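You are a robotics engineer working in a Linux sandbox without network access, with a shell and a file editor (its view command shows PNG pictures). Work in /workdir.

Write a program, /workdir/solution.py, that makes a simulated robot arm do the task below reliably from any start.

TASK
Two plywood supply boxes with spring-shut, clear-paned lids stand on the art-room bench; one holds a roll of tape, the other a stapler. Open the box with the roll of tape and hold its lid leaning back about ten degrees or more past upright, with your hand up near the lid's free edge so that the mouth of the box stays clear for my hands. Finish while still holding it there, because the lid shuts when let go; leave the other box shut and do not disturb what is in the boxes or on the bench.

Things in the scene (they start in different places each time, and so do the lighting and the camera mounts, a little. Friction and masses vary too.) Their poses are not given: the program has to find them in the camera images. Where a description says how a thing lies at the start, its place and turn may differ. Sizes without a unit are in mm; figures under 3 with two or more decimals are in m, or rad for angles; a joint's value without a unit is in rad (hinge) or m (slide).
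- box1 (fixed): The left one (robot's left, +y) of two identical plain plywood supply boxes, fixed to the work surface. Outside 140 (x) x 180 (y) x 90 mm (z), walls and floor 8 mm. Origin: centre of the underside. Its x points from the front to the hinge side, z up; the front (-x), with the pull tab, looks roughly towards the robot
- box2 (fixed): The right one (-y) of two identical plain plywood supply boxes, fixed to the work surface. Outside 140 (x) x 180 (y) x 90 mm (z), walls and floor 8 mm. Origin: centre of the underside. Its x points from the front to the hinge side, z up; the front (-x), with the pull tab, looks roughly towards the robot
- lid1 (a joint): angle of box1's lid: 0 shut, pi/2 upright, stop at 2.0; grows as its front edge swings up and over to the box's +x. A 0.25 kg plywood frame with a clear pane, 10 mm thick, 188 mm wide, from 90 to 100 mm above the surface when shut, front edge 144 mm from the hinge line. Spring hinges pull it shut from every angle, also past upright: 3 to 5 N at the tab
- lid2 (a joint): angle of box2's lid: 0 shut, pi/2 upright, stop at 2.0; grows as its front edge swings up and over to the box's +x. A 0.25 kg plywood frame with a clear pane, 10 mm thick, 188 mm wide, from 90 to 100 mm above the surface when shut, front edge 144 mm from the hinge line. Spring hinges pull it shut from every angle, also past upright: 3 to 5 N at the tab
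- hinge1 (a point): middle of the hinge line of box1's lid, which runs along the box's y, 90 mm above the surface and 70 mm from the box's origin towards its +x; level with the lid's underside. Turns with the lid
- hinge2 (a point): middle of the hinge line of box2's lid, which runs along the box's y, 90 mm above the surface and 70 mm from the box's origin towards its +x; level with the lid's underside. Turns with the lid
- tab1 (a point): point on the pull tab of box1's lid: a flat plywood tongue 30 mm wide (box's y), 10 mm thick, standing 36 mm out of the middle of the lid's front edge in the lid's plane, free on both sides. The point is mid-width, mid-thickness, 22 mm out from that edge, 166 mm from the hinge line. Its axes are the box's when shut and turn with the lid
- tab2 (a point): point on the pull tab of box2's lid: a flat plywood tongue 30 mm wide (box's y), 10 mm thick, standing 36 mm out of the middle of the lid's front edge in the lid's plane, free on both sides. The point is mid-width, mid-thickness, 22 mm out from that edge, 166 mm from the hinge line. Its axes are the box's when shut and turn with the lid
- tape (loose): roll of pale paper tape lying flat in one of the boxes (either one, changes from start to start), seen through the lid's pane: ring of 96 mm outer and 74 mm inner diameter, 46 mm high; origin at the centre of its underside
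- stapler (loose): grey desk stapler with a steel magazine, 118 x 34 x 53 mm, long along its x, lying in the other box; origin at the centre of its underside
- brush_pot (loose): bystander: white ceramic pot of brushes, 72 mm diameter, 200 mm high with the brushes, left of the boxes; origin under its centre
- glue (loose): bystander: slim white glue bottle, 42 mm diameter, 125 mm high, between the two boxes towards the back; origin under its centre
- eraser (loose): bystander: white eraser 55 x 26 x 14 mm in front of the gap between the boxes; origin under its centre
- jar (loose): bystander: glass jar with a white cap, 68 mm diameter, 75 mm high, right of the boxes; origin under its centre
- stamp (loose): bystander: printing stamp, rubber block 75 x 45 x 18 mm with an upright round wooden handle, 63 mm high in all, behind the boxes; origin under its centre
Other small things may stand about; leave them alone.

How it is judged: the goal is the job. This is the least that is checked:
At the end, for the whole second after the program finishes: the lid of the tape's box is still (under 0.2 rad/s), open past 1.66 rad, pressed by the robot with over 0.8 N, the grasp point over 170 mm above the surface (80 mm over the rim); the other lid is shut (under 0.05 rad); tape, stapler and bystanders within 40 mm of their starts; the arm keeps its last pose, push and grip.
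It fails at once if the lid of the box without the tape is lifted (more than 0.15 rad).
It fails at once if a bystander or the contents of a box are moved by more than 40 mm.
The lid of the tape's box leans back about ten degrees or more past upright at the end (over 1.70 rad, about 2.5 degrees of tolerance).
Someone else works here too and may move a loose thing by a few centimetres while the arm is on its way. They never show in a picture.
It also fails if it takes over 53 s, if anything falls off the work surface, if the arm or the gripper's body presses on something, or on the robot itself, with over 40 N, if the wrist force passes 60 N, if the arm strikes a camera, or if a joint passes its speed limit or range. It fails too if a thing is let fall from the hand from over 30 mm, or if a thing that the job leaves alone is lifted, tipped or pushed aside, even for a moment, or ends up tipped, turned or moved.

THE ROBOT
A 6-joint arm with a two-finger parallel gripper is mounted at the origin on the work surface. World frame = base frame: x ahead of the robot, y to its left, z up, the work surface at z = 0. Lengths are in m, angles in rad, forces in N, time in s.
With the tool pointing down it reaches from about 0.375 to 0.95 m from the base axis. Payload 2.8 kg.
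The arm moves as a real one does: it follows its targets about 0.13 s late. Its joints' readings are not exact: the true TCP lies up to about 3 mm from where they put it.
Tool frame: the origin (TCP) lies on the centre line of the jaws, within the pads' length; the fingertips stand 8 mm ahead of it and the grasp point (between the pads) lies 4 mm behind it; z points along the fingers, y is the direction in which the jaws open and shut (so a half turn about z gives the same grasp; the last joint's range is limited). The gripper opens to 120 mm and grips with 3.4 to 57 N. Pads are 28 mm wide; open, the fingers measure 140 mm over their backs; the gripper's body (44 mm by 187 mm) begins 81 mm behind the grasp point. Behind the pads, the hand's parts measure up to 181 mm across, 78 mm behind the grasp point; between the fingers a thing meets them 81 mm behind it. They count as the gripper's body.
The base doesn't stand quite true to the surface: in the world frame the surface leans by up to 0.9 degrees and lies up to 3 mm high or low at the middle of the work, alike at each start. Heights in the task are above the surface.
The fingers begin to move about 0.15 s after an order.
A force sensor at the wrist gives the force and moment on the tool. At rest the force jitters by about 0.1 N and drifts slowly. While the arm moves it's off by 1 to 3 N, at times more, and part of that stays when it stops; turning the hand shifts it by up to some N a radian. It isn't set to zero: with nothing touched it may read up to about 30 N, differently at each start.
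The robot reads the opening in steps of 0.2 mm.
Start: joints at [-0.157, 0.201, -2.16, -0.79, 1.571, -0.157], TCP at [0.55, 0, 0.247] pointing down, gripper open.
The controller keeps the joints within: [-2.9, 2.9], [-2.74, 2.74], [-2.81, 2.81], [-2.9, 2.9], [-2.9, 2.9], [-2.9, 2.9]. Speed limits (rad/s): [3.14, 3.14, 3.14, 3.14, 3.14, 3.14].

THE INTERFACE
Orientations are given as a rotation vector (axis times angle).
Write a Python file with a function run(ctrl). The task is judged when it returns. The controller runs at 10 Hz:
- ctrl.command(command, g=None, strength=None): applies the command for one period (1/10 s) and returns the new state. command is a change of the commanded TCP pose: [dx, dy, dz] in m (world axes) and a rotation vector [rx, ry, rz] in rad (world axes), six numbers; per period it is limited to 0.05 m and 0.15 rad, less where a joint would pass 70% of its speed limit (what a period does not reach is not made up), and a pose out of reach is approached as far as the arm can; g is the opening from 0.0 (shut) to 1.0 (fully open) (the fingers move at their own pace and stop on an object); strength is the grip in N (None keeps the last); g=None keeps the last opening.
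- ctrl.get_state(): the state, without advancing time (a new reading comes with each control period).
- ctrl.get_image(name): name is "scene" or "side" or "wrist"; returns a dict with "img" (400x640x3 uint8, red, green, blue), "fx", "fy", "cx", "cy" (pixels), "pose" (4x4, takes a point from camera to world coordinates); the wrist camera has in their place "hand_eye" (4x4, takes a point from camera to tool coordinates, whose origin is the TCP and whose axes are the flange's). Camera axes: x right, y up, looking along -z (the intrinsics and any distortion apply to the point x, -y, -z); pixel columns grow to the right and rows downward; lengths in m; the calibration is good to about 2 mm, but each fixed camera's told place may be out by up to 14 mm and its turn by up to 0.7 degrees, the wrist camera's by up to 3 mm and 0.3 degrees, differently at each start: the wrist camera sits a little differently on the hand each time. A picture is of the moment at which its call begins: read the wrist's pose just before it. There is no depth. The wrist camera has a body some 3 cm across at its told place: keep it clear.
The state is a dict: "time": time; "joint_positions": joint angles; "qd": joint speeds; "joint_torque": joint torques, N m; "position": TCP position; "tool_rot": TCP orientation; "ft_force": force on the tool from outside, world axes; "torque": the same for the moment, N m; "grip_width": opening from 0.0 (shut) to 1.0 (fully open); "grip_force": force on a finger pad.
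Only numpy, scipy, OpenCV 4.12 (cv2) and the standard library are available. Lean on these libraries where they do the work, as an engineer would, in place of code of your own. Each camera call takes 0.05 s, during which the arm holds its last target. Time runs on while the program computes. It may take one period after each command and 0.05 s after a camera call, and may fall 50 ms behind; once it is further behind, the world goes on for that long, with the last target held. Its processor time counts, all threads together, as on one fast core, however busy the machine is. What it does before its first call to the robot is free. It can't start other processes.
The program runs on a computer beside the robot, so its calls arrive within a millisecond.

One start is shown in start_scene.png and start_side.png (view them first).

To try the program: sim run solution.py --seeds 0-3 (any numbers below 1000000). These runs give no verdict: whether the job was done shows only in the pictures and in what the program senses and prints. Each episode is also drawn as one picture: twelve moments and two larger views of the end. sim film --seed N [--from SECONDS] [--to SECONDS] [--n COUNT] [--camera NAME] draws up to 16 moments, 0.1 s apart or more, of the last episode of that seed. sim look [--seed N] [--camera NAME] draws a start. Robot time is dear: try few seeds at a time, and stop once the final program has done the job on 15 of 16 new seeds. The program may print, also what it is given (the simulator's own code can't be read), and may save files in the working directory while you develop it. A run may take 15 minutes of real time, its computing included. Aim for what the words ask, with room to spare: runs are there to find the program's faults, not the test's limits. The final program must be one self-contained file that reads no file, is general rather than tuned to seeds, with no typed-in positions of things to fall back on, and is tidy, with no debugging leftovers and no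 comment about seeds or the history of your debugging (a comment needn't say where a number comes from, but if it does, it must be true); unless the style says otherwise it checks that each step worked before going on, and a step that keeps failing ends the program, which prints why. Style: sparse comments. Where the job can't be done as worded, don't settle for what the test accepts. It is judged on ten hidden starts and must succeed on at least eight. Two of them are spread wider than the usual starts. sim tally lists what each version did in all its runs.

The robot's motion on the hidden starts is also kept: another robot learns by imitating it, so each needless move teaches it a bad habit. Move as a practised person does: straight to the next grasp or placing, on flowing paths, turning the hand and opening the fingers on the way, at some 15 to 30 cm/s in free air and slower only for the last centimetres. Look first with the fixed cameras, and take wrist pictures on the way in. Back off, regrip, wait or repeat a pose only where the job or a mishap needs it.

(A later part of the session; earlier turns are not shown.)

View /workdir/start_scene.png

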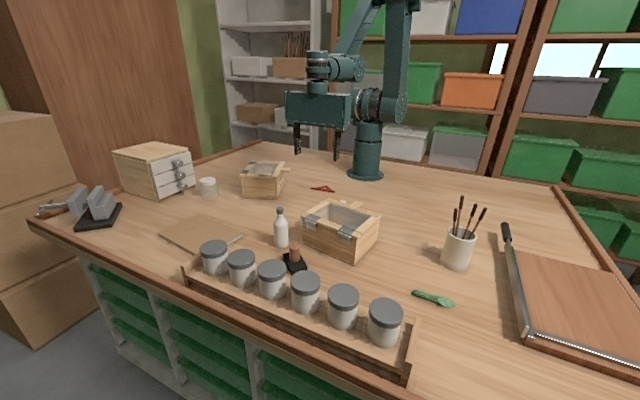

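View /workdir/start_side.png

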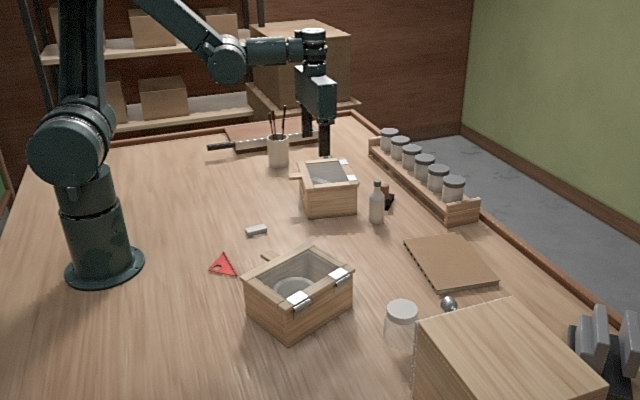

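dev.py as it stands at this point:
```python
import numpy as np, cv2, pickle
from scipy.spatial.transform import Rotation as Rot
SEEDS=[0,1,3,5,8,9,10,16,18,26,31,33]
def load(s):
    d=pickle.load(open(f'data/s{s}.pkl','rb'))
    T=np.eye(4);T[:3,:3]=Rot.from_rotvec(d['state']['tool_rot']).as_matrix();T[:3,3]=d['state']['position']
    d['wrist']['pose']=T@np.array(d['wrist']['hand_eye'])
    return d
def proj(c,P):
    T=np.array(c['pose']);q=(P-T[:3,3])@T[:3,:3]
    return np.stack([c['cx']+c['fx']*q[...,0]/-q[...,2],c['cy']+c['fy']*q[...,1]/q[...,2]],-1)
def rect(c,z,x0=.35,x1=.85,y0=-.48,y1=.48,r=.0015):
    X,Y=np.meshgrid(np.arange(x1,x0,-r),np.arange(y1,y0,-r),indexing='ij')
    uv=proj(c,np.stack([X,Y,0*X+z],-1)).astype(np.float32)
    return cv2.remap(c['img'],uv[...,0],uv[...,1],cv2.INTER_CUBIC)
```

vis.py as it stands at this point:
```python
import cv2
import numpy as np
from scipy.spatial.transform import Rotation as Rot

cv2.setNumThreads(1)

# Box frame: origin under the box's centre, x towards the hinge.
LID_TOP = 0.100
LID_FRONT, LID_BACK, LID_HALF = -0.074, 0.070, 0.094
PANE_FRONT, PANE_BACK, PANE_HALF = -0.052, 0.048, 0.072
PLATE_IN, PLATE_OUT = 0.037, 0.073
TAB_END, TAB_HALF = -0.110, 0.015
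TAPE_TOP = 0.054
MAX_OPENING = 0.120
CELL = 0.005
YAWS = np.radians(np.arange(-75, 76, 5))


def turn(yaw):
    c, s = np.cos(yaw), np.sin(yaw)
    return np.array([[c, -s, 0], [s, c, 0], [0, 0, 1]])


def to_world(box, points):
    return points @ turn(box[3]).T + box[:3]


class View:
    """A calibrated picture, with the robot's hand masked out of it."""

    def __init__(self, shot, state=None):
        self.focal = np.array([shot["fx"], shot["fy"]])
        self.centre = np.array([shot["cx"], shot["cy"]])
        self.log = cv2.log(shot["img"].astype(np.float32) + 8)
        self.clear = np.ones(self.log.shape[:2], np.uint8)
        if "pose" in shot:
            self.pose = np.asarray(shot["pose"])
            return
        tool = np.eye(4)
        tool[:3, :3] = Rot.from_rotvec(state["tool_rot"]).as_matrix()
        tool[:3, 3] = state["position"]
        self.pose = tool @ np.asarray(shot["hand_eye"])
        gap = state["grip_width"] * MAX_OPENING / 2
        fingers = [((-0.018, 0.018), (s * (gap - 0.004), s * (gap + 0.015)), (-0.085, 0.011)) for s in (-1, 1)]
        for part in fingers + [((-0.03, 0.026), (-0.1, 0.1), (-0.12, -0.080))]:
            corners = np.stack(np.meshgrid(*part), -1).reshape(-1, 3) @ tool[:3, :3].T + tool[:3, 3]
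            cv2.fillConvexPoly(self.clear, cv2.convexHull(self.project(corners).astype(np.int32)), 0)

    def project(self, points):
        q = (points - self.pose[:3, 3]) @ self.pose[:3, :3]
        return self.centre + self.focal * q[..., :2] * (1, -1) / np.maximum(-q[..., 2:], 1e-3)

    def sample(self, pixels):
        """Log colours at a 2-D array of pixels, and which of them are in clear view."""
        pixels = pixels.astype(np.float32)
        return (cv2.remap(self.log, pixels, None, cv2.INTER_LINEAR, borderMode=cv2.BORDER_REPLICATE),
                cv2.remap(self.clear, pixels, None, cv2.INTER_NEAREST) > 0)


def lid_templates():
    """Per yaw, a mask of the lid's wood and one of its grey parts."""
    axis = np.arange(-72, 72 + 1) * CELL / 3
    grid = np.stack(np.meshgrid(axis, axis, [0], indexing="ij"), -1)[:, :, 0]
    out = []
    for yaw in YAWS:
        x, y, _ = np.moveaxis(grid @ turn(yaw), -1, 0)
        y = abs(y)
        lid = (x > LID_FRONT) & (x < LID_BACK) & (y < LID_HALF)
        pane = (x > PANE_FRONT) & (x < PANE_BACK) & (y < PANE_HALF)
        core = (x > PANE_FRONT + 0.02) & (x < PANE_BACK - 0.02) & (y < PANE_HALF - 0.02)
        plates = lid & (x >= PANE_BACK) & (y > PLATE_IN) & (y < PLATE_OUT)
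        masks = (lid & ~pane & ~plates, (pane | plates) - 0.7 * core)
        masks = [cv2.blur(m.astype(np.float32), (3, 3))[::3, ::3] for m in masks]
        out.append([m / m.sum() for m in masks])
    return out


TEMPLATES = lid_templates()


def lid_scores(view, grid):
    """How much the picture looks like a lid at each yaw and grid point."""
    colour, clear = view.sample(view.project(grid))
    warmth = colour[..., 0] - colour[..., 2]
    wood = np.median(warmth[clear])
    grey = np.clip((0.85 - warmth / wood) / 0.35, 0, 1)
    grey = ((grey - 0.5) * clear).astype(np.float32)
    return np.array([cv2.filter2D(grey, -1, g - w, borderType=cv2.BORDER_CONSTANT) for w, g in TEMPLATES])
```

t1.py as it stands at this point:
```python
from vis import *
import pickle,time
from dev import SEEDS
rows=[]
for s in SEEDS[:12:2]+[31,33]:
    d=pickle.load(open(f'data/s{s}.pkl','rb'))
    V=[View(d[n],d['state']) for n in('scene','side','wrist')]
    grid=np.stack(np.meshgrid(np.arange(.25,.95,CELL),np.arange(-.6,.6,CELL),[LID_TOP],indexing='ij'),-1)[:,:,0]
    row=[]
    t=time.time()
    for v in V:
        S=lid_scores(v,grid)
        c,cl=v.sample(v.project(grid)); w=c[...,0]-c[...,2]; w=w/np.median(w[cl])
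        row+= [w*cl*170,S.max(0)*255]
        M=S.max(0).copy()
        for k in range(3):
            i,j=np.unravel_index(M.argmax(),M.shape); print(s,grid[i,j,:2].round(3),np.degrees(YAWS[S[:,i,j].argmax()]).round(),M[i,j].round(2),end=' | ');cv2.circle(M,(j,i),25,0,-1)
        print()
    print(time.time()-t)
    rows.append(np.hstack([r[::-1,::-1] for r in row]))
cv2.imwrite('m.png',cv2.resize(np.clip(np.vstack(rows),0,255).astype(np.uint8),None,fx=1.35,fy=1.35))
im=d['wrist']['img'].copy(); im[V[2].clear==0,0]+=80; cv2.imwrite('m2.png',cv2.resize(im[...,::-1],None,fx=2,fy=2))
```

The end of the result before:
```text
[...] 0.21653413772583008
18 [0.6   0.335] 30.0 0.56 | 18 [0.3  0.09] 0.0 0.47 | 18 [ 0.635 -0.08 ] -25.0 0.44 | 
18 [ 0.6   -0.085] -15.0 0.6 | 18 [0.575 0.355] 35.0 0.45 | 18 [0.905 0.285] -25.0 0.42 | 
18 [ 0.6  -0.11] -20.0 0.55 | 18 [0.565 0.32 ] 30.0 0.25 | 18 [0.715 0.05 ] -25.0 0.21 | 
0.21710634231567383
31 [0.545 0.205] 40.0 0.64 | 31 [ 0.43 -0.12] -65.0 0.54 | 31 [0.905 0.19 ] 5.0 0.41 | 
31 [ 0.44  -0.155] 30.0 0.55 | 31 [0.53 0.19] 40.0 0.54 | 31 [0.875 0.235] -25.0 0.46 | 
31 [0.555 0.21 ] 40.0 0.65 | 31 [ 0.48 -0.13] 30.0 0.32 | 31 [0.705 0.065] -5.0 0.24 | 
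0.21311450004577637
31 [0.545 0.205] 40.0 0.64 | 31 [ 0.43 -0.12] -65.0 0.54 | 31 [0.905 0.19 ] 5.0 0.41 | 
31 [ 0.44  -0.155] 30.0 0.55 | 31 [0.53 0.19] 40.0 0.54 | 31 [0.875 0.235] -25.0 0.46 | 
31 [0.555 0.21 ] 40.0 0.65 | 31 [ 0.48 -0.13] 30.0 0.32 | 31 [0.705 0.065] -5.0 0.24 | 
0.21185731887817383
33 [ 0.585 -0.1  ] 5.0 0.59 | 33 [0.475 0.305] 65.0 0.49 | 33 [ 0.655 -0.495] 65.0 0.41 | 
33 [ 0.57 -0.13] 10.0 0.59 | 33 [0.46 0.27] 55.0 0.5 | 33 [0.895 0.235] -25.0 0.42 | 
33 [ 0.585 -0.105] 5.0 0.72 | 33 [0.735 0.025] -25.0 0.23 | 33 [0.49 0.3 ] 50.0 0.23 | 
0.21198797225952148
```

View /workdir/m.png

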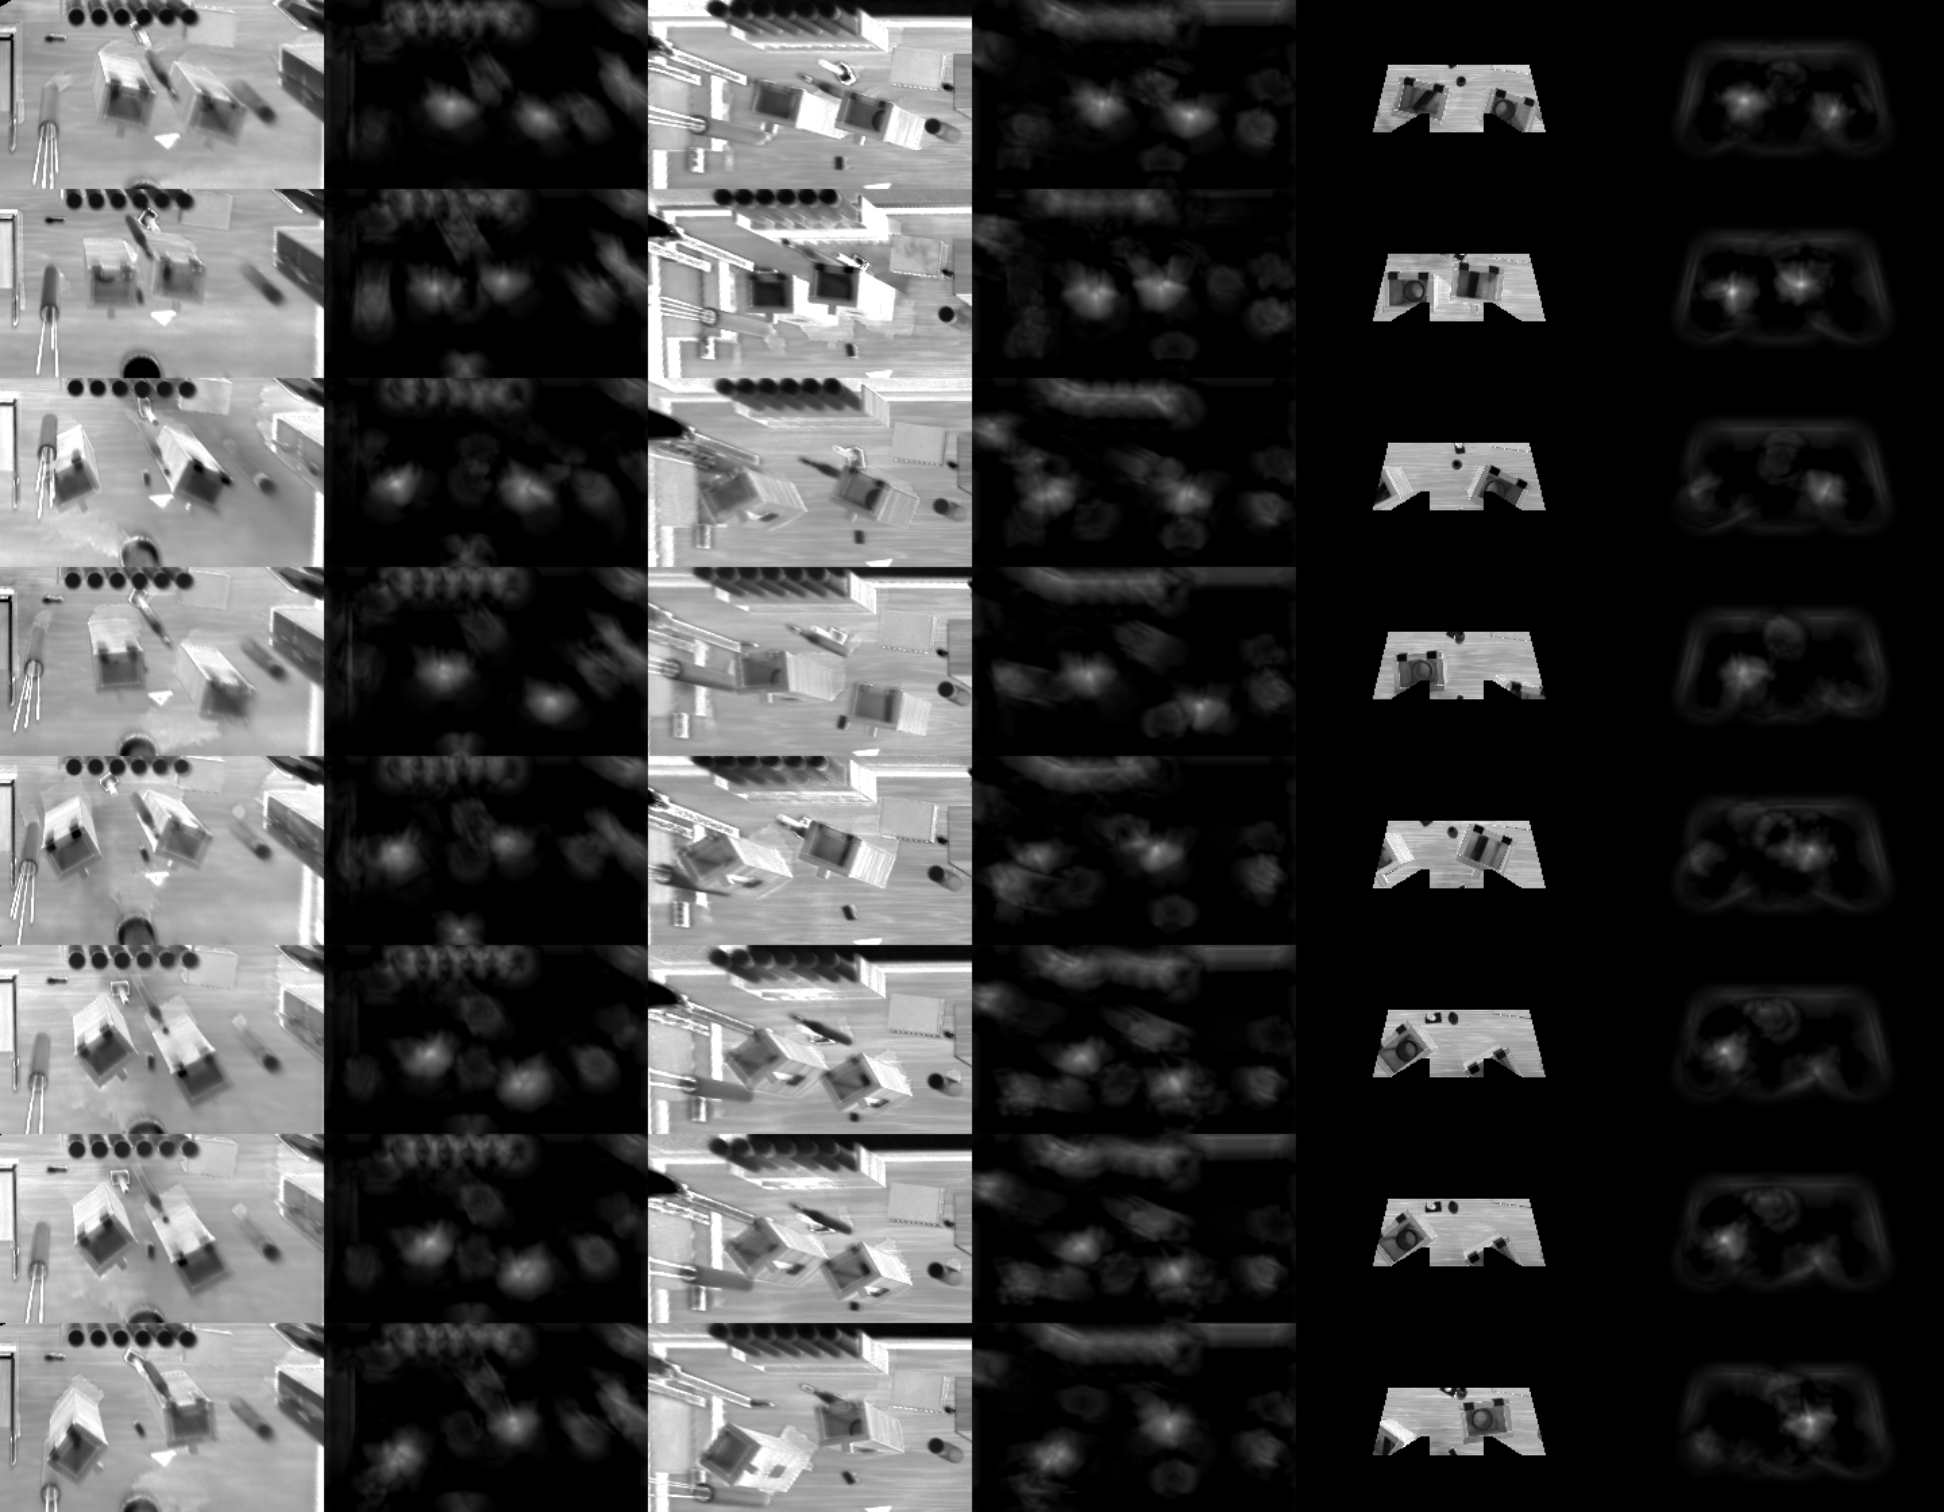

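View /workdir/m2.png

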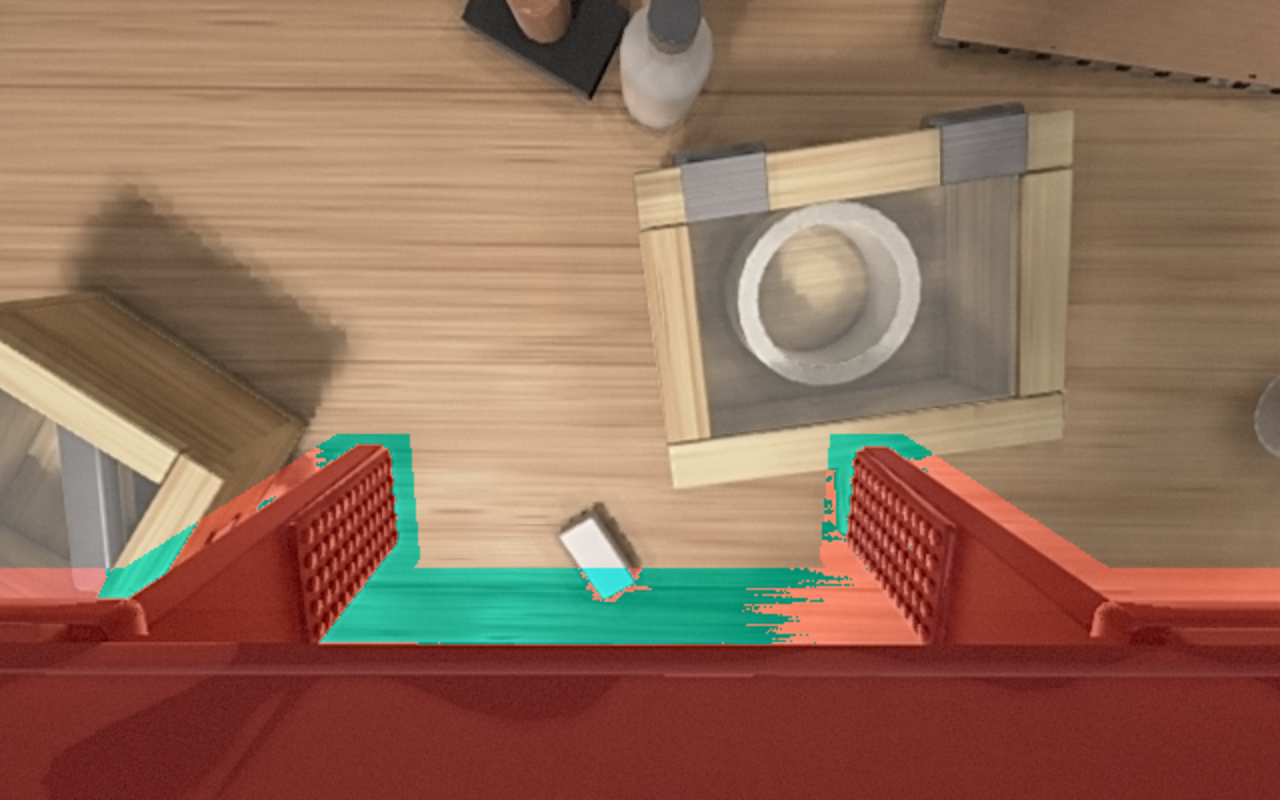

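```bash
cd /workdir; python3 - <<'E'
s=open('vis.py').read()
s=s[:s.index('def lid_templates')].replace("((-0.03, 0.026), (-0.1, 0.1), (-0.12, -0.080))","((-0.03, 0.022), (-0.1, 0.1), (-0.12, -0.083))")
s=s.replace("import numpy as np\n","import numpy as np\nfrom scipy.optimize import least_squares\n")
s+='''def plane_grid(xs, ys, z):
    return np.stack(np.meshgrid(xs, ys, [z], indexing="ij"), -1)[:, :, 0]


def lid_template(yaw):
    """Zero-mean kernels for a lid's greyness and for its brightness."""
    axis = np.arange(-72, 73) * CELL / 3
    x, y, _ = np.moveaxis(plane_grid(axis, axis, 0) @ turn(yaw), -1, 0)
    y = abs(y)
    lid = (x > LID_FRONT) & (x < LID_BACK) & (y < LID_HALF)
    pane = (x > PANE_FRONT) & (x < PANE_BACK) & (y < PANE_HALF)
    core = (x > PANE_FRONT + 0.02) & (x < PANE_BACK - 0.02) & (y < PANE_HALF - 0.02)
    plates = lid & (x >= PANE_BACK) & (y > PLATE_IN) & (y < PLATE_OUT)
    masks = (lid & ~pane & ~plates, pane + 2.0 * plates - 0.7 * core, pane & ~core)
    masks = [cv2.blur(m.astype(np.float32), (3, 3))[::3, ::3] for m in masks]
    wood, grey, rim = (m / m.sum() for m in masks)
    return grey - wood, wood - rim


TEMPLATES = [lid_template(yaw) for yaw in YAWS]


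def lid_scores(view, grid, turns):
    """How much the picture looks like a lid, per yaw index and grid point."""
    colour, clear = view.sample(view.project(grid))
    if not clear.any():
        return np.zeros((len(turns),) + clear.shape, np.float32)
    weight = clear.astype(np.float32)

    def contrast(a, limit):
        mean = cv2.blur(a * weight, (13, 13)) / (cv2.blur(weight, (13, 13)) + 1e-6)
        return np.clip((a - mean) / limit, -1, 1) * weight

    grey = contrast(colour[..., 2] - colour[..., 0], 0.1)
    bright = contrast(colour[..., 0], 0.15)
    return np.array([cv2.filter2D(grey, -1, TEMPLATES[k][0], borderType=cv2.BORDER_CONSTANT)
                     + cv2.filter2D(bright, -1, TEMPLATES[k][1], borderType=cv2.BORDER_CONSTANT)
                     for k in turns]) / 4


def find_boxes(fixed, wrist):
    """Rough poses (x, y, z, yaw) of the two best lids within the arm's reach."""
    grid = plane_grid(np.arange(0.25, 0.95, CELL), np.arange(-0.6, 0.6, CELL), LID_TOP)
    turns = range(len(YAWS))
    total = lid_scores(wrist, grid, turns)
    # A fixed camera's calibration error shifts its picture of a lid by some centimetres.
    slack = cv2.getStructuringElement(cv2.MORPH_ELLIPSE, (17, 17))
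    for view in fixed:
        for k, score in enumerate(lid_scores(view, grid, turns)):
            total[k] += cv2.GaussianBlur(cv2.dilate(score, slack), (0, 0), 2.5)
    boxes = []
    for _ in range(3):
        k, i, j = np.unravel_index(total.argmax(), total.shape)
        boxes.append(np.array([*grid[i, j, :2], 0, YAWS[k], total[k,i,j], total[abs(YAWS-YAWS[k])>.6,max(i-8,0):i+9,max(j-8,0):j+9].max()]))
        total[:, np.linalg.norm(grid - grid[i, j], axis=-1) < 0.17] = -1
    return boxes
'''
open('vis.py','w').write(s)
E
cat > t1.py <<'E'
from vis import *
import pickle,time
from dev import SEEDS
rows=[]
for s in SEEDS:
    d=pickle.load(open(f'data/s{s}.pkl','rb'))
    V=[View(d[n],d['state']) for n in('scene','side','wrist')]
    t=time.time()
    B=find_boxes(V[:2],V[2])
    print(s,round(time.time()-t,2),*[(b[:2].round(3).tolist(),round(np.degrees(b[3])),b[4:].round(2).tolist()) for b in B])
    grid = plane_grid(np.arange(0.25, 0.95, CELL), np.arange(-0.6, 0.6, CELL), LID_TOP)
    for v in V:
        S=lid_scores(v,grid,range(len(YAWS)))
        M=S.max(0).copy()
        print('     ',end='')
        for k in range(3):
            i,j=np.unravel_index(M.argmax(),M.shape); print(grid[i,j,:2].round(3),np.degrees(YAWS[S[:,i,j].argmax()]).round(),M[i,j].round(2),end=' | ');cv2.circle(M,(j,i),25,0,-1)
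        print()
E
python3 t1.py
```

```text
0 0.44 ([0.575, 0.14], -15, [1.14, 0.53]) ([0.53, -0.195], -15, [0.87, 0.49]) ([0.575, -0.03], -20, [0.37, 0.32])
     [0.55 0.13] -15.0 0.34 | [0.905 0.275] 5.0 0.25 | [ 0.505 -0.21 ] -15.0 0.23 | 
     [ 0.52  -0.205] -15.0 0.39 | [0.565 0.13 ] -15.0 0.37 | [0.7  0.46] -20.0 0.21 | 
     [0.575 0.14 ] -15.0 0.45 | [ 0.53  -0.195] -15.0 0.27 | [ 0.57  -0.035] -15.0 0.13 | 
1 0.43 ([0.56, 0.175], 15, [1.05, 0.6]) ([0.48, -0.255], -45, [0.67, 0.43]) ([0.945, 0.23], 0, [0.34, 0.27])
     [0.58  0.175] 15.0 0.38 | [0.935 0.2  ] 0.0 0.25 | [0.305 0.08 ] 10.0 0.23 | 
     [ 0.48 -0.28] -45.0 0.34 | [0.555 0.14 ] 15.0 0.3 | [0.725 0.49 ] -15.0 0.23 | 
     [0.56  0.175] 15.0 0.4 | [ 0.48  -0.255] -45.0 0.17 | [0.65 0.04] 55.0 0.15 | 
3 0.44 ([0.565, 0.18], 0, [1.21, 0.48]) ([0.595, -0.07], -5, [1.15, 0.49]) ([0.935, 0.19], 0, [0.34, 0.3])
     [0.585 0.185] 0.0 0.34 | [ 0.61 -0.07] -5.0 0.3 | [0.925 0.2  ] 0.0 0.26 | 
     [0.56  0.155] 0.0 0.34 | [ 0.595 -0.09 ] -5.0 0.34 | [0.71  0.425] -20.0 0.19 | 
     [0.565 0.18 ] 0.0 0.54 | [ 0.595 -0.07 ] -5.0 0.52 | [ 0.725 -0.205] -10.0 0.12 | 
5 0.41 ([0.535, -0.11], -20, [1.05, 0.62]) ([0.455, 0.355], 25, [0.65, 0.34]) ([0.905, 0.01], 0, [0.38, 0.29])
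     [0.445 0.345] 25.0 0.3 | [0.92 0.11] 0.0 0.26 | [ 0.53  -0.125] -20.0 0.26 | 
     [ 0.53  -0.095] -20.0 0.4 | [0.44  0.375] 25.0 0.32 | [0.73 0.54] -15.0 0.2 | 
     [ 0.535 -0.11 ] -20.0 0.39 | [0.56  0.035] 75.0 0.16 | [ 0.715 -0.02 ] 0.0 0.14 | 
8 0.41 ([0.525, -0.16], -25, [0.87, 0.44]) ([0.525, 0.33], 25, [0.56, 0.4]) ([0.945, 0.27], 0, [0.31, 0.25])
     [ 0.54 -0.16] -25.0 0.25 | [0.545 0.33 ] 25.0 0.24 | [0.3   0.085] 15.0 0.22 | 
     [ 0.52 -0.19] -20.0 0.28 | [0.745 0.555] 70.0 0.22 | [ 0.63 -0.13] 60.0 0.19 | 
     [ 0.525 -0.16 ] -25.0 0.35 | [0.52 0.33] 30.0 0.17 | [ 0.61  -0.035] 70.0 0.14 | 
9 0.41 ([0.625, -0.045], 15, [1.12, 0.69]) ([0.46, 0.295], 60, [0.75, 0.41]) ([0.905, 0.215], -75, [0.34, 0.29])
     [ 0.625 -0.035] 10.0 0.33 | [0.46 0.3 ] 60.0 0.32 | [0.935 0.225] -75.0 0.22 | 
     [0.445 0.305] 60.0 0.35 | [ 0.61 -0.04] 15.0 0.35 | [0.69 0.49] -15.0 0.2 | 
     [ 0.625 -0.045] 15.0 0.45 | [0.615 0.125] 15.0 0.13 | [ 0.74  -0.095] -5.0 0.1 | 
10 0.4 ([0.555, 0.145], 5, [0.98, 0.47]) ([0.43, -0.26], -10, [0.61, 0.32]) ([0.945, 0.2], 0, [0.34, 0.29])
     [0.56  0.155] 5.0 0.34 | [0.92  0.205] 0.0 0.26 | [ 0.44 -0.25] -10.0 0.2 | 
     [ 0.43 -0.24] -10.0 0.28 | [0.555 0.18 ] 5.0 0.26 | [0.71  0.515] -20.0 0.2 | 
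     [0.555 0.145] 5.0 0.4 | [ 0.435 -0.255] -15.0 0.13 | [0.74  0.015] -35.0 0.1 | 
16 0.42 ([0.56, -0.045], -15, [0.96, 0.52]) ([0.48, 0.34], 35, [0.55, 0.34]) ([0.72, 0.505], -10, [0.4, 0.22])
     [ 0.595 -0.02 ] -15.0 0.3 | [0.31  0.095] 10.0 0.27 | [0.51 0.35] 35.0 0.27 | 
     [ 0.56 -0.05] -15.0 0.29 | [0.72  0.535] -15.0 0.25 | [0.625 0.335] 70.0 0.22 | 
     [ 0.56 -0.04] -20.0 0.43 | [0.48 0.34] 30.0 0.13 | [0.595 0.1  ] 75.0 0.13 | 
18 0.41 ([0.6, -0.11], -20, [1.04, 0.63]) ([0.56, 0.33], 30, [0.68, 0.42]) ([0.725, 0.505], -10, [0.31, 0.24])
     [0.585 0.335] 30.0 0.32 | [ 0.62  -0.085] -20.0 0.27 | [0.31  0.095] -5.0 0.21 | 
     [ 0.605 -0.08 ] -20.0 0.4 | [0.56  0.365] 30.0 0.25 | [0.705 0.47 ] -20.0 0.22 | 
     [ 0.6  -0.11] -20.0 0.41 | [0.605 0.24 ] 20.0 0.16 | [ 0.725 -0.135] 0.0 0.12 | 
26 0.42 ([0.45, -0.27], 0, [0.8, 0.34]) ([0.485, 0.195], 25, [0.75, 0.47]) ([0.91, -0.025], 0, [0.35, 0.24])
     [0.5 0.2] 25.0 0.3 | [ 0.48 -0.25] 0.0 0.25 | [0.285 0.09 ] 20.0 0.21 | 
     [ 0.45  -0.275] 0.0 0.45 | [0.475 0.19 ] 25.0 0.23 | [0.715 0.49 ] -15.0 0.22 | 
     [0.485 0.195] 25.0 0.22 | [ 0.45 -0.27] -5.0 0.13 | [0.725 0.015] -15.0 0.12 | 
31 0.42 ([0.555, 0.21], 40, [0.9, 0.51]) ([0.46, -0.14], 30, [0.86, 0.39]) ([0.71, 0.13], 0, [0.31, 0.28])
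     [0.535 0.205] 40.0 0.31 | [ 0.445 -0.155] 30.0 0.29 | [0.91 0.27] 0.0 0.17 | 
     [ 0.44 -0.15] 30.0 0.37 | [0.525 0.195] 40.0 0.24 | [0.605 0.305] 70.0 0.23 | 
     [0.555 0.21 ] 40.0 0.36 | [ 0.465 -0.14 ] 30.0 0.21 | [0.7   0.135] 10.0 0.15 | 
33 0.4 ([0.585, -0.105], 10, [1.01, 0.67]) ([0.47, 0.31], 55, [0.71, 0.39]) ([0.9, 0.19], 5, [0.34, 0.32])
     [0.46 0.31] 55.0 0.34 | [ 0.575 -0.11 ] 10.0 0.28 | [0.915 0.195] 5.0 0.24 | 
     [0.46 0.29] 55.0 0.28 | [ 0.575 -0.12 ] 10.0 0.27 | [0.715 0.48 ] -15.0 0.22 | 
     [ 0.585 -0.105] 5.0 0.46 | [0.56  0.225] 40.0 0.15 | [0.74 0.  ] 20.0 0.12 |
```

```bash
cd /workdir; python3 - <<'E'
s=open('vis.py').read()
s=s.replace("np.arange(-75, 76, 5)","np.arange(-90, 91, 6)")
s=s[:s.index('def find_boxes')]
s+='''def find_boxes(fixed, wrist):
    """Rough poses (x, y, z, yaw) of the two best lids within reach that face the robot."""
    grid = plane_grid(np.arange(0.2, 0.9, CELL), np.arange(-0.62, 0.62, CELL), LID_TOP)
    turns = range(len(YAWS))
    # A fixed camera's calibration error shifts its picture of a lid by some centimetres.
    slack = cv2.getStructuringElement(cv2.MORPH_ELLIPSE, (17, 17))
    votes = np.array([[cv2.GaussianBlur(cv2.dilate(score, slack), (0, 0), 2.5)
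                       for score in lid_scores(view, grid, turns)] for view in fixed])
    total = votes.sum(0) + 0.5 * votes.min(0) + lid_scores(wrist, grid, turns)
    total[:, np.linalg.norm(grid[..., :2], axis=-1) > 0.83] = 0
    total[abs(YAWS[:, None, None] - np.arctan2(grid[..., 1], grid[..., 0])) > np.radians(65)] = 0
    boxes = []
    for _ in range(3):
        k, i, j = np.unravel_index(total.argmax(), total.shape)
        boxes.append(np.array([*grid[i, j, :2], 0, YAWS[k]]))
        print(total[k,i,j].round(2),end=' ')
        total[:, np.linalg.norm(grid - grid[i, j], axis=-1) < 0.17] = 0
    return boxes


def match_lid(view, box):
    """The best template match near a rough pose."""
    axis = np.arange(-34, 35) * CELL
    grid = plane_grid(box[0] + axis, box[1] + axis, LID_TOP + box[2])[:, :]
    turns = np.flatnonzero(abs(YAWS - box[3]) < 0.23)
    scores = lid_scores(view, grid, turns)[:, 25:-25, 25:-25]
    k, i, j = np.unravel_index(scores.argmax(), scores.shape)
    return np.array([*grid[i + 25, j + 25, :2], box[2], YAWS[turns[k]]])


def lid_edges():
    """Short pieces of the lid's top edges: middle, normal, and whether grey lies along the normal."""
    lines = [((PANE_FRONT, -PANE_HALF), (PANE_FRONT, PANE_HALF), (1, 0), True),
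             ((PANE_BACK, -PLATE_IN), (PANE_BACK, PLATE_IN), (-1, 0), True),
             ((LID_BACK, -PLATE_IN), (LID_BACK, PLATE_IN), (1, 0), False),
             ((TAB_END, -TAB_HALF), (TAB_END, TAB_HALF), (-1, 0), False)]
    for s in (-1, 1):
        lines += [((PANE_FRONT, s * PANE_HALF), (PANE_BACK, s * PANE_HALF), (0, -s), True),
                  ((PANE_BACK, s * PLATE_IN), (LID_BACK, s * PLATE_IN), (0, s), True),
                  ((PANE_BACK, s * PLATE_OUT), (LID_BACK, s * PLATE_OUT), (0, -s), True),
                  ((LID_FRONT, s * LID_HALF), (LID_BACK, s * LID_HALF), (0, s), False),
                  ((LID_FRONT, s * TAB_HALF), (LID_FRONT, s * LID_HALF), (-1, 0), False),
                  ((TAB_END, s * TAB_HALF), (LID_FRONT, s * TAB_HALF), (0, s), False)]
    pieces = []
    for a, b, normal, grey in lines:
        count = int(np.hypot(*np.subtract(a, b)) / 0.014)
        for p in np.linspace(a, b, 2 * count + 1)[1::2]:
            pieces.append(((*p, LID_TOP), (*normal, 0), grey))
    return [np.array(column) for column in zip(*pieces)]


EDGE_MID, EDGE_NORMAL, EDGE_GREY = lid_edges()
EDGE_ALONG = np.cross(EDGE_NORMAL, (0, 0, 1))


def edge_offsets(view, box, span):
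    """Per edge piece, how far along its normal the picture's edge lies, and whether one was seen."""
    step = 0.0005
    across = np.arange(-span - 0.002, span + 0.0021, step)
    along = np.linspace(-0.006, 0.006, 7)
    points = (EDGE_MID[:, None, None] + along[:, None, None] * EDGE_ALONG[:, None, None]
              + across[:, None] * EDGE_NORMAL[:, None, None])
    colour, clear = view.sample(view.project(to_world(box, points.reshape(len(points), -1, 3))))
    profile = colour.reshape(points.shape).mean(1)
    slope = gaussian_filter1d(profile, 1.3, axis=1, order=1)[:, 4:-4] * 2
    across = across[4:-4]
    greying = slope[..., 2] - slope[..., 0]
    change = np.linalg.norm(slope, axis=-1) / 2
    strength = np.where(EDGE_GREY[:, None], np.maximum(greying, 0) + change, abs(greying) + change)
    best = (strength * np.exp(-0.5 * (across / span) ** 2)).argmax(1)
    seen = clear.all(1) & (strength[np.arange(len(best)), best] > 0.02)
    return across[best], seen


def fit_lid(view, box, spans=(0.008, 0.004, 0.0025)):
    """Refine a pose on the lid's edges; also returns how many edge pieces agree with it."""
    eye = view.pose[:3, 3]
    for span in spans:
        offset, seen = edge_offsets(view, box, span)
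        if seen.sum() < 12:
            return box, 0
        rays = to_world(box, EDGE_MID + offset[:, None] * EDGE_NORMAL)[seen] - eye

        def misfit(pose):
            hits = eye + rays * (LID_TOP + pose[2] - eye[2]) / rays[:, 2:]
            gaps = ((hits - pose[:3]) @ turn(pose[3]) - EDGE_MID[seen]) * EDGE_NORMAL[seen]
            return np.append(gaps.sum(1), 0.15 * pose[2]) * 1000

        fit = least_squares(misfit, box, loss="cauchy", f_scale=span * 250, x_scale=(1, 1, 1, 10), max_nfev=12)
        box = fit.x
    return box, int((abs(fit.fun[:-1]) < 1.2).sum())


def tape_evidence(view, box):
    """Positive if a pale ring shows through the pane, negative if none does, near zero if hidden."""
    angles = np.linspace(0, 2 * np.pi, 36, endpoint=False)
    spokes = np.stack([np.cos(angles), np.sin(angles), 0 * angles], -1)
    centres = plane_grid(np.arange(-0.021, 0.022, 0.003), np.arange(-0.039, 0.04, 0.003), TAPE_TOP).reshape(-1, 1, 3)
    eye = (view.pose[:3, 3] - box[:3]) @ turn(box[3])
    pale, seen = [], True
    for radius in (0.033, 0.0425, 0.052):
        points = centres + radius * spokes
        colour, clear = view.sample(view.project(to_world(box, points)))
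        x, y, _ = np.moveaxis(points + (eye - points) * (LID_TOP - TAPE_TOP) / (eye[2] - TAPE_TOP), -1, 0)
        seen = seen & clear & (x > PANE_FRONT) & (x < PANE_BACK) & (abs(y) < PANE_HALF)
        pale.append(colour[..., 2])
    ridge = np.minimum(pale[1] - pale[2], pale[1] - pale[0] + 0.06)
    votes = (np.clip(ridge / 0.1, 0, 1) - 0.5) * 2 * seen
    return votes.mean(1).max()
'''
s=s.replace("from scipy.optimize","from scipy.ndimage import gaussian_filter1d\nfrom scipy.optimize")
open('vis.py','w').write(s)
E
cat > t2.py <<'E'
from vis import *
import pickle,time
from dev import SEEDS
ims=[]
def draw(im,v,b):
    for m,a in zip(EDGE_MID,EDGE_ALONG):
        p=v.project(to_world(b,np.array([m-.004*a,m+.004*a])))
        cv2.line(im,*(p*16).astype(int).tolist(),(255,0,0),1,cv2.LINE_AA,4)
for s in SEEDS:
    d=pickle.load(open(f'data/s{s}.pkl','rb'))
    V=[View(d[n],d['state']) for n in('scene','side','wrist')]
    B=find_boxes(V[:2],V[2]);print()
    im=d['wrist']['img'].copy()
    for b in sorted(B[:2],key=lambda b:-b[1]):
        t=time.time();m=match_lid(V[2],b);t1=time.time();f,n=fit_lid(V[2],m);t2=time.time();e=tape_evidence(V[2],f);t3=time.time()
        print(s,b.round(3),f.round(4),n,'tape',round(e,2),round(tape_evidence(V[2],b),2),np.round([t1-t,t2-t1,t3-t2],3))
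        draw(im,V[2],f)
    ims.append(im)
cv2.imwrite('m.png',np.vstack([np.hstack(ims[i*3:i*3+3]) for i in range(4)])[...,::-1])
E
python3 t2.py
```

View /workdir/m.png

```text
1.31 0.98 0.43 
0 [ 0.575  0.14   0.    -0.209] [ 0.5724  0.1369  0.0015 -0.2245] 52 tape -0.11 -0.13 [0.006 0.014 0.003]
0 [ 0.53  -0.195  0.    -0.314] [ 0.5271 -0.1953 -0.0011 -0.2994] 40 tape 0.74 0.75 [0.006 0.008 0.003]
1.2 0.75 0.38 
1 [0.56  0.175 0.    0.314] [ 0.5579  0.1745 -0.0031  0.3027] 44 tape -0.15 -0.18 [0.006 0.009 0.003]
1 [ 0.48  -0.255  0.    -0.733] [ 0.4789 -0.2516  0.0038 -0.7768] 23 tape 0.42 0.44 [0.006 0.007 0.003]
1.38 1.3 0.36 
3 [0.565 0.18  0.    0.   ] [ 0.5641  0.1817 -0.0007 -0.0052] 47 tape 0.9 0.99 [0.006 0.009 0.003]
3 [ 0.595 -0.07   0.    -0.105] [ 0.5931 -0.0726  0.0009 -0.1188] 66 tape -0.12 -0.1 [0.006 0.007 0.003]
1.16 0.8 0.37 
5 [0.45  0.35  0.    0.419] [0.49   0.305  0.     0.3142] 0 tape -0.02 0.07 [0.006 0.001 0.003]
5 [ 0.535 -0.11   0.    -0.419] [ 5.343e-01 -1.094e-01  2.000e-04 -3.790e-01] 46 tape 0.86 0.86 [0.006 0.009 0.003]
0.99 0.64 0.35 
8 [0.525 0.33  0.    0.419] [ 0.519   0.3337 -0.005   0.4787] 26 tape -0.0 -0.02 [0.006 0.007 0.003]
8 [ 0.525 -0.16   0.    -0.419] [ 0.5242 -0.1626 -0.0025 -0.4456] 42 tape 0.67 0.67 [0.005 0.007 0.003]
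1.29 0.91 0.36 
9 [0.46  0.295 0.    1.047] [ 0.4551  0.3043 -0.0149  1.0521] 15 tape 0.13 0.0 [0.006 0.007 0.003]
9 [ 0.625 -0.045  0.     0.209] [ 0.6249 -0.0444  0.0019  0.23  ] 65 tape 1.0 1.0 [0.005 0.007 0.003]
1.09 0.7 0.36 
10 [0.555 0.145 0.    0.105] [ 0.5559  0.1463 -0.0048  0.0781] 41 tape 0.83 0.83 [0.006 0.008 0.003]
10 [ 0.435 -0.26   0.    -0.209] [ 0.4344 -0.2598  0.0027 -0.1824] 12 tape 0.0 0.01 [0.005 0.008 0.003]
1.11 0.63 0.44 
16 [0.48  0.34  0.    0.524] [ 0.4767  0.34   -0.0015  0.5962] 16 tape 0.25 0.25 [0.006 0.008 0.003]
16 [ 0.56  -0.04   0.    -0.314] [ 0.5583 -0.0422  0.0027 -0.3017] 60 tape -0.06 -0.1 [0.006 0.008 0.003]
1.15 0.79 0.35 
18 [0.56  0.33  0.    0.524] [0.5881 0.2668 0.0321 0.563 ] 20 tape 0.03 0.08 [0.006 0.008 0.003]
18 [ 0.6   -0.105  0.    -0.419] [ 0.5976 -0.1058  0.0026 -0.3795] 60 tape -0.07 -0.13 [0.006 0.008 0.003]
0.92 0.86 0.38 
26 [0.485 0.195 0.    0.419] [ 0.4827  0.1936 -0.0012  0.4439] 26 tape 0.39 0.42 [0.006 0.008 0.003]
26 [ 0.45 -0.27  0.    0.  ] [ 0.4531 -0.2656  0.0087 -0.0463] 13 tape -0.02 -0.0 [0.005 0.006 0.003]
1.0 0.99 0.35 
31 [0.55  0.21  0.    0.733] [ 0.553   0.2143 -0.0029  0.6734] 42 tape 0.8 0.83 [0.006 0.008 0.003]
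31 [ 0.46  -0.14   0.     0.524] [ 0.4608 -0.14   -0.0016  0.4856] 22 tape 0.0 0.04 [0.006 0.007 0.003]
1.14 0.85 0.33 
33 [0.47  0.31  0.    0.942] [0.5284 0.2219 0.0973 0.946 ] 11 tape 0.09 -0.02 [0.006 0.01  0.003]
33 [ 0.585 -0.105  0.     0.105] [ 5.843e-01 -1.053e-01  1.000e-04  1.354e-01] 55 tape 0.92 0.92 [0.005 0.007 0.003]
```

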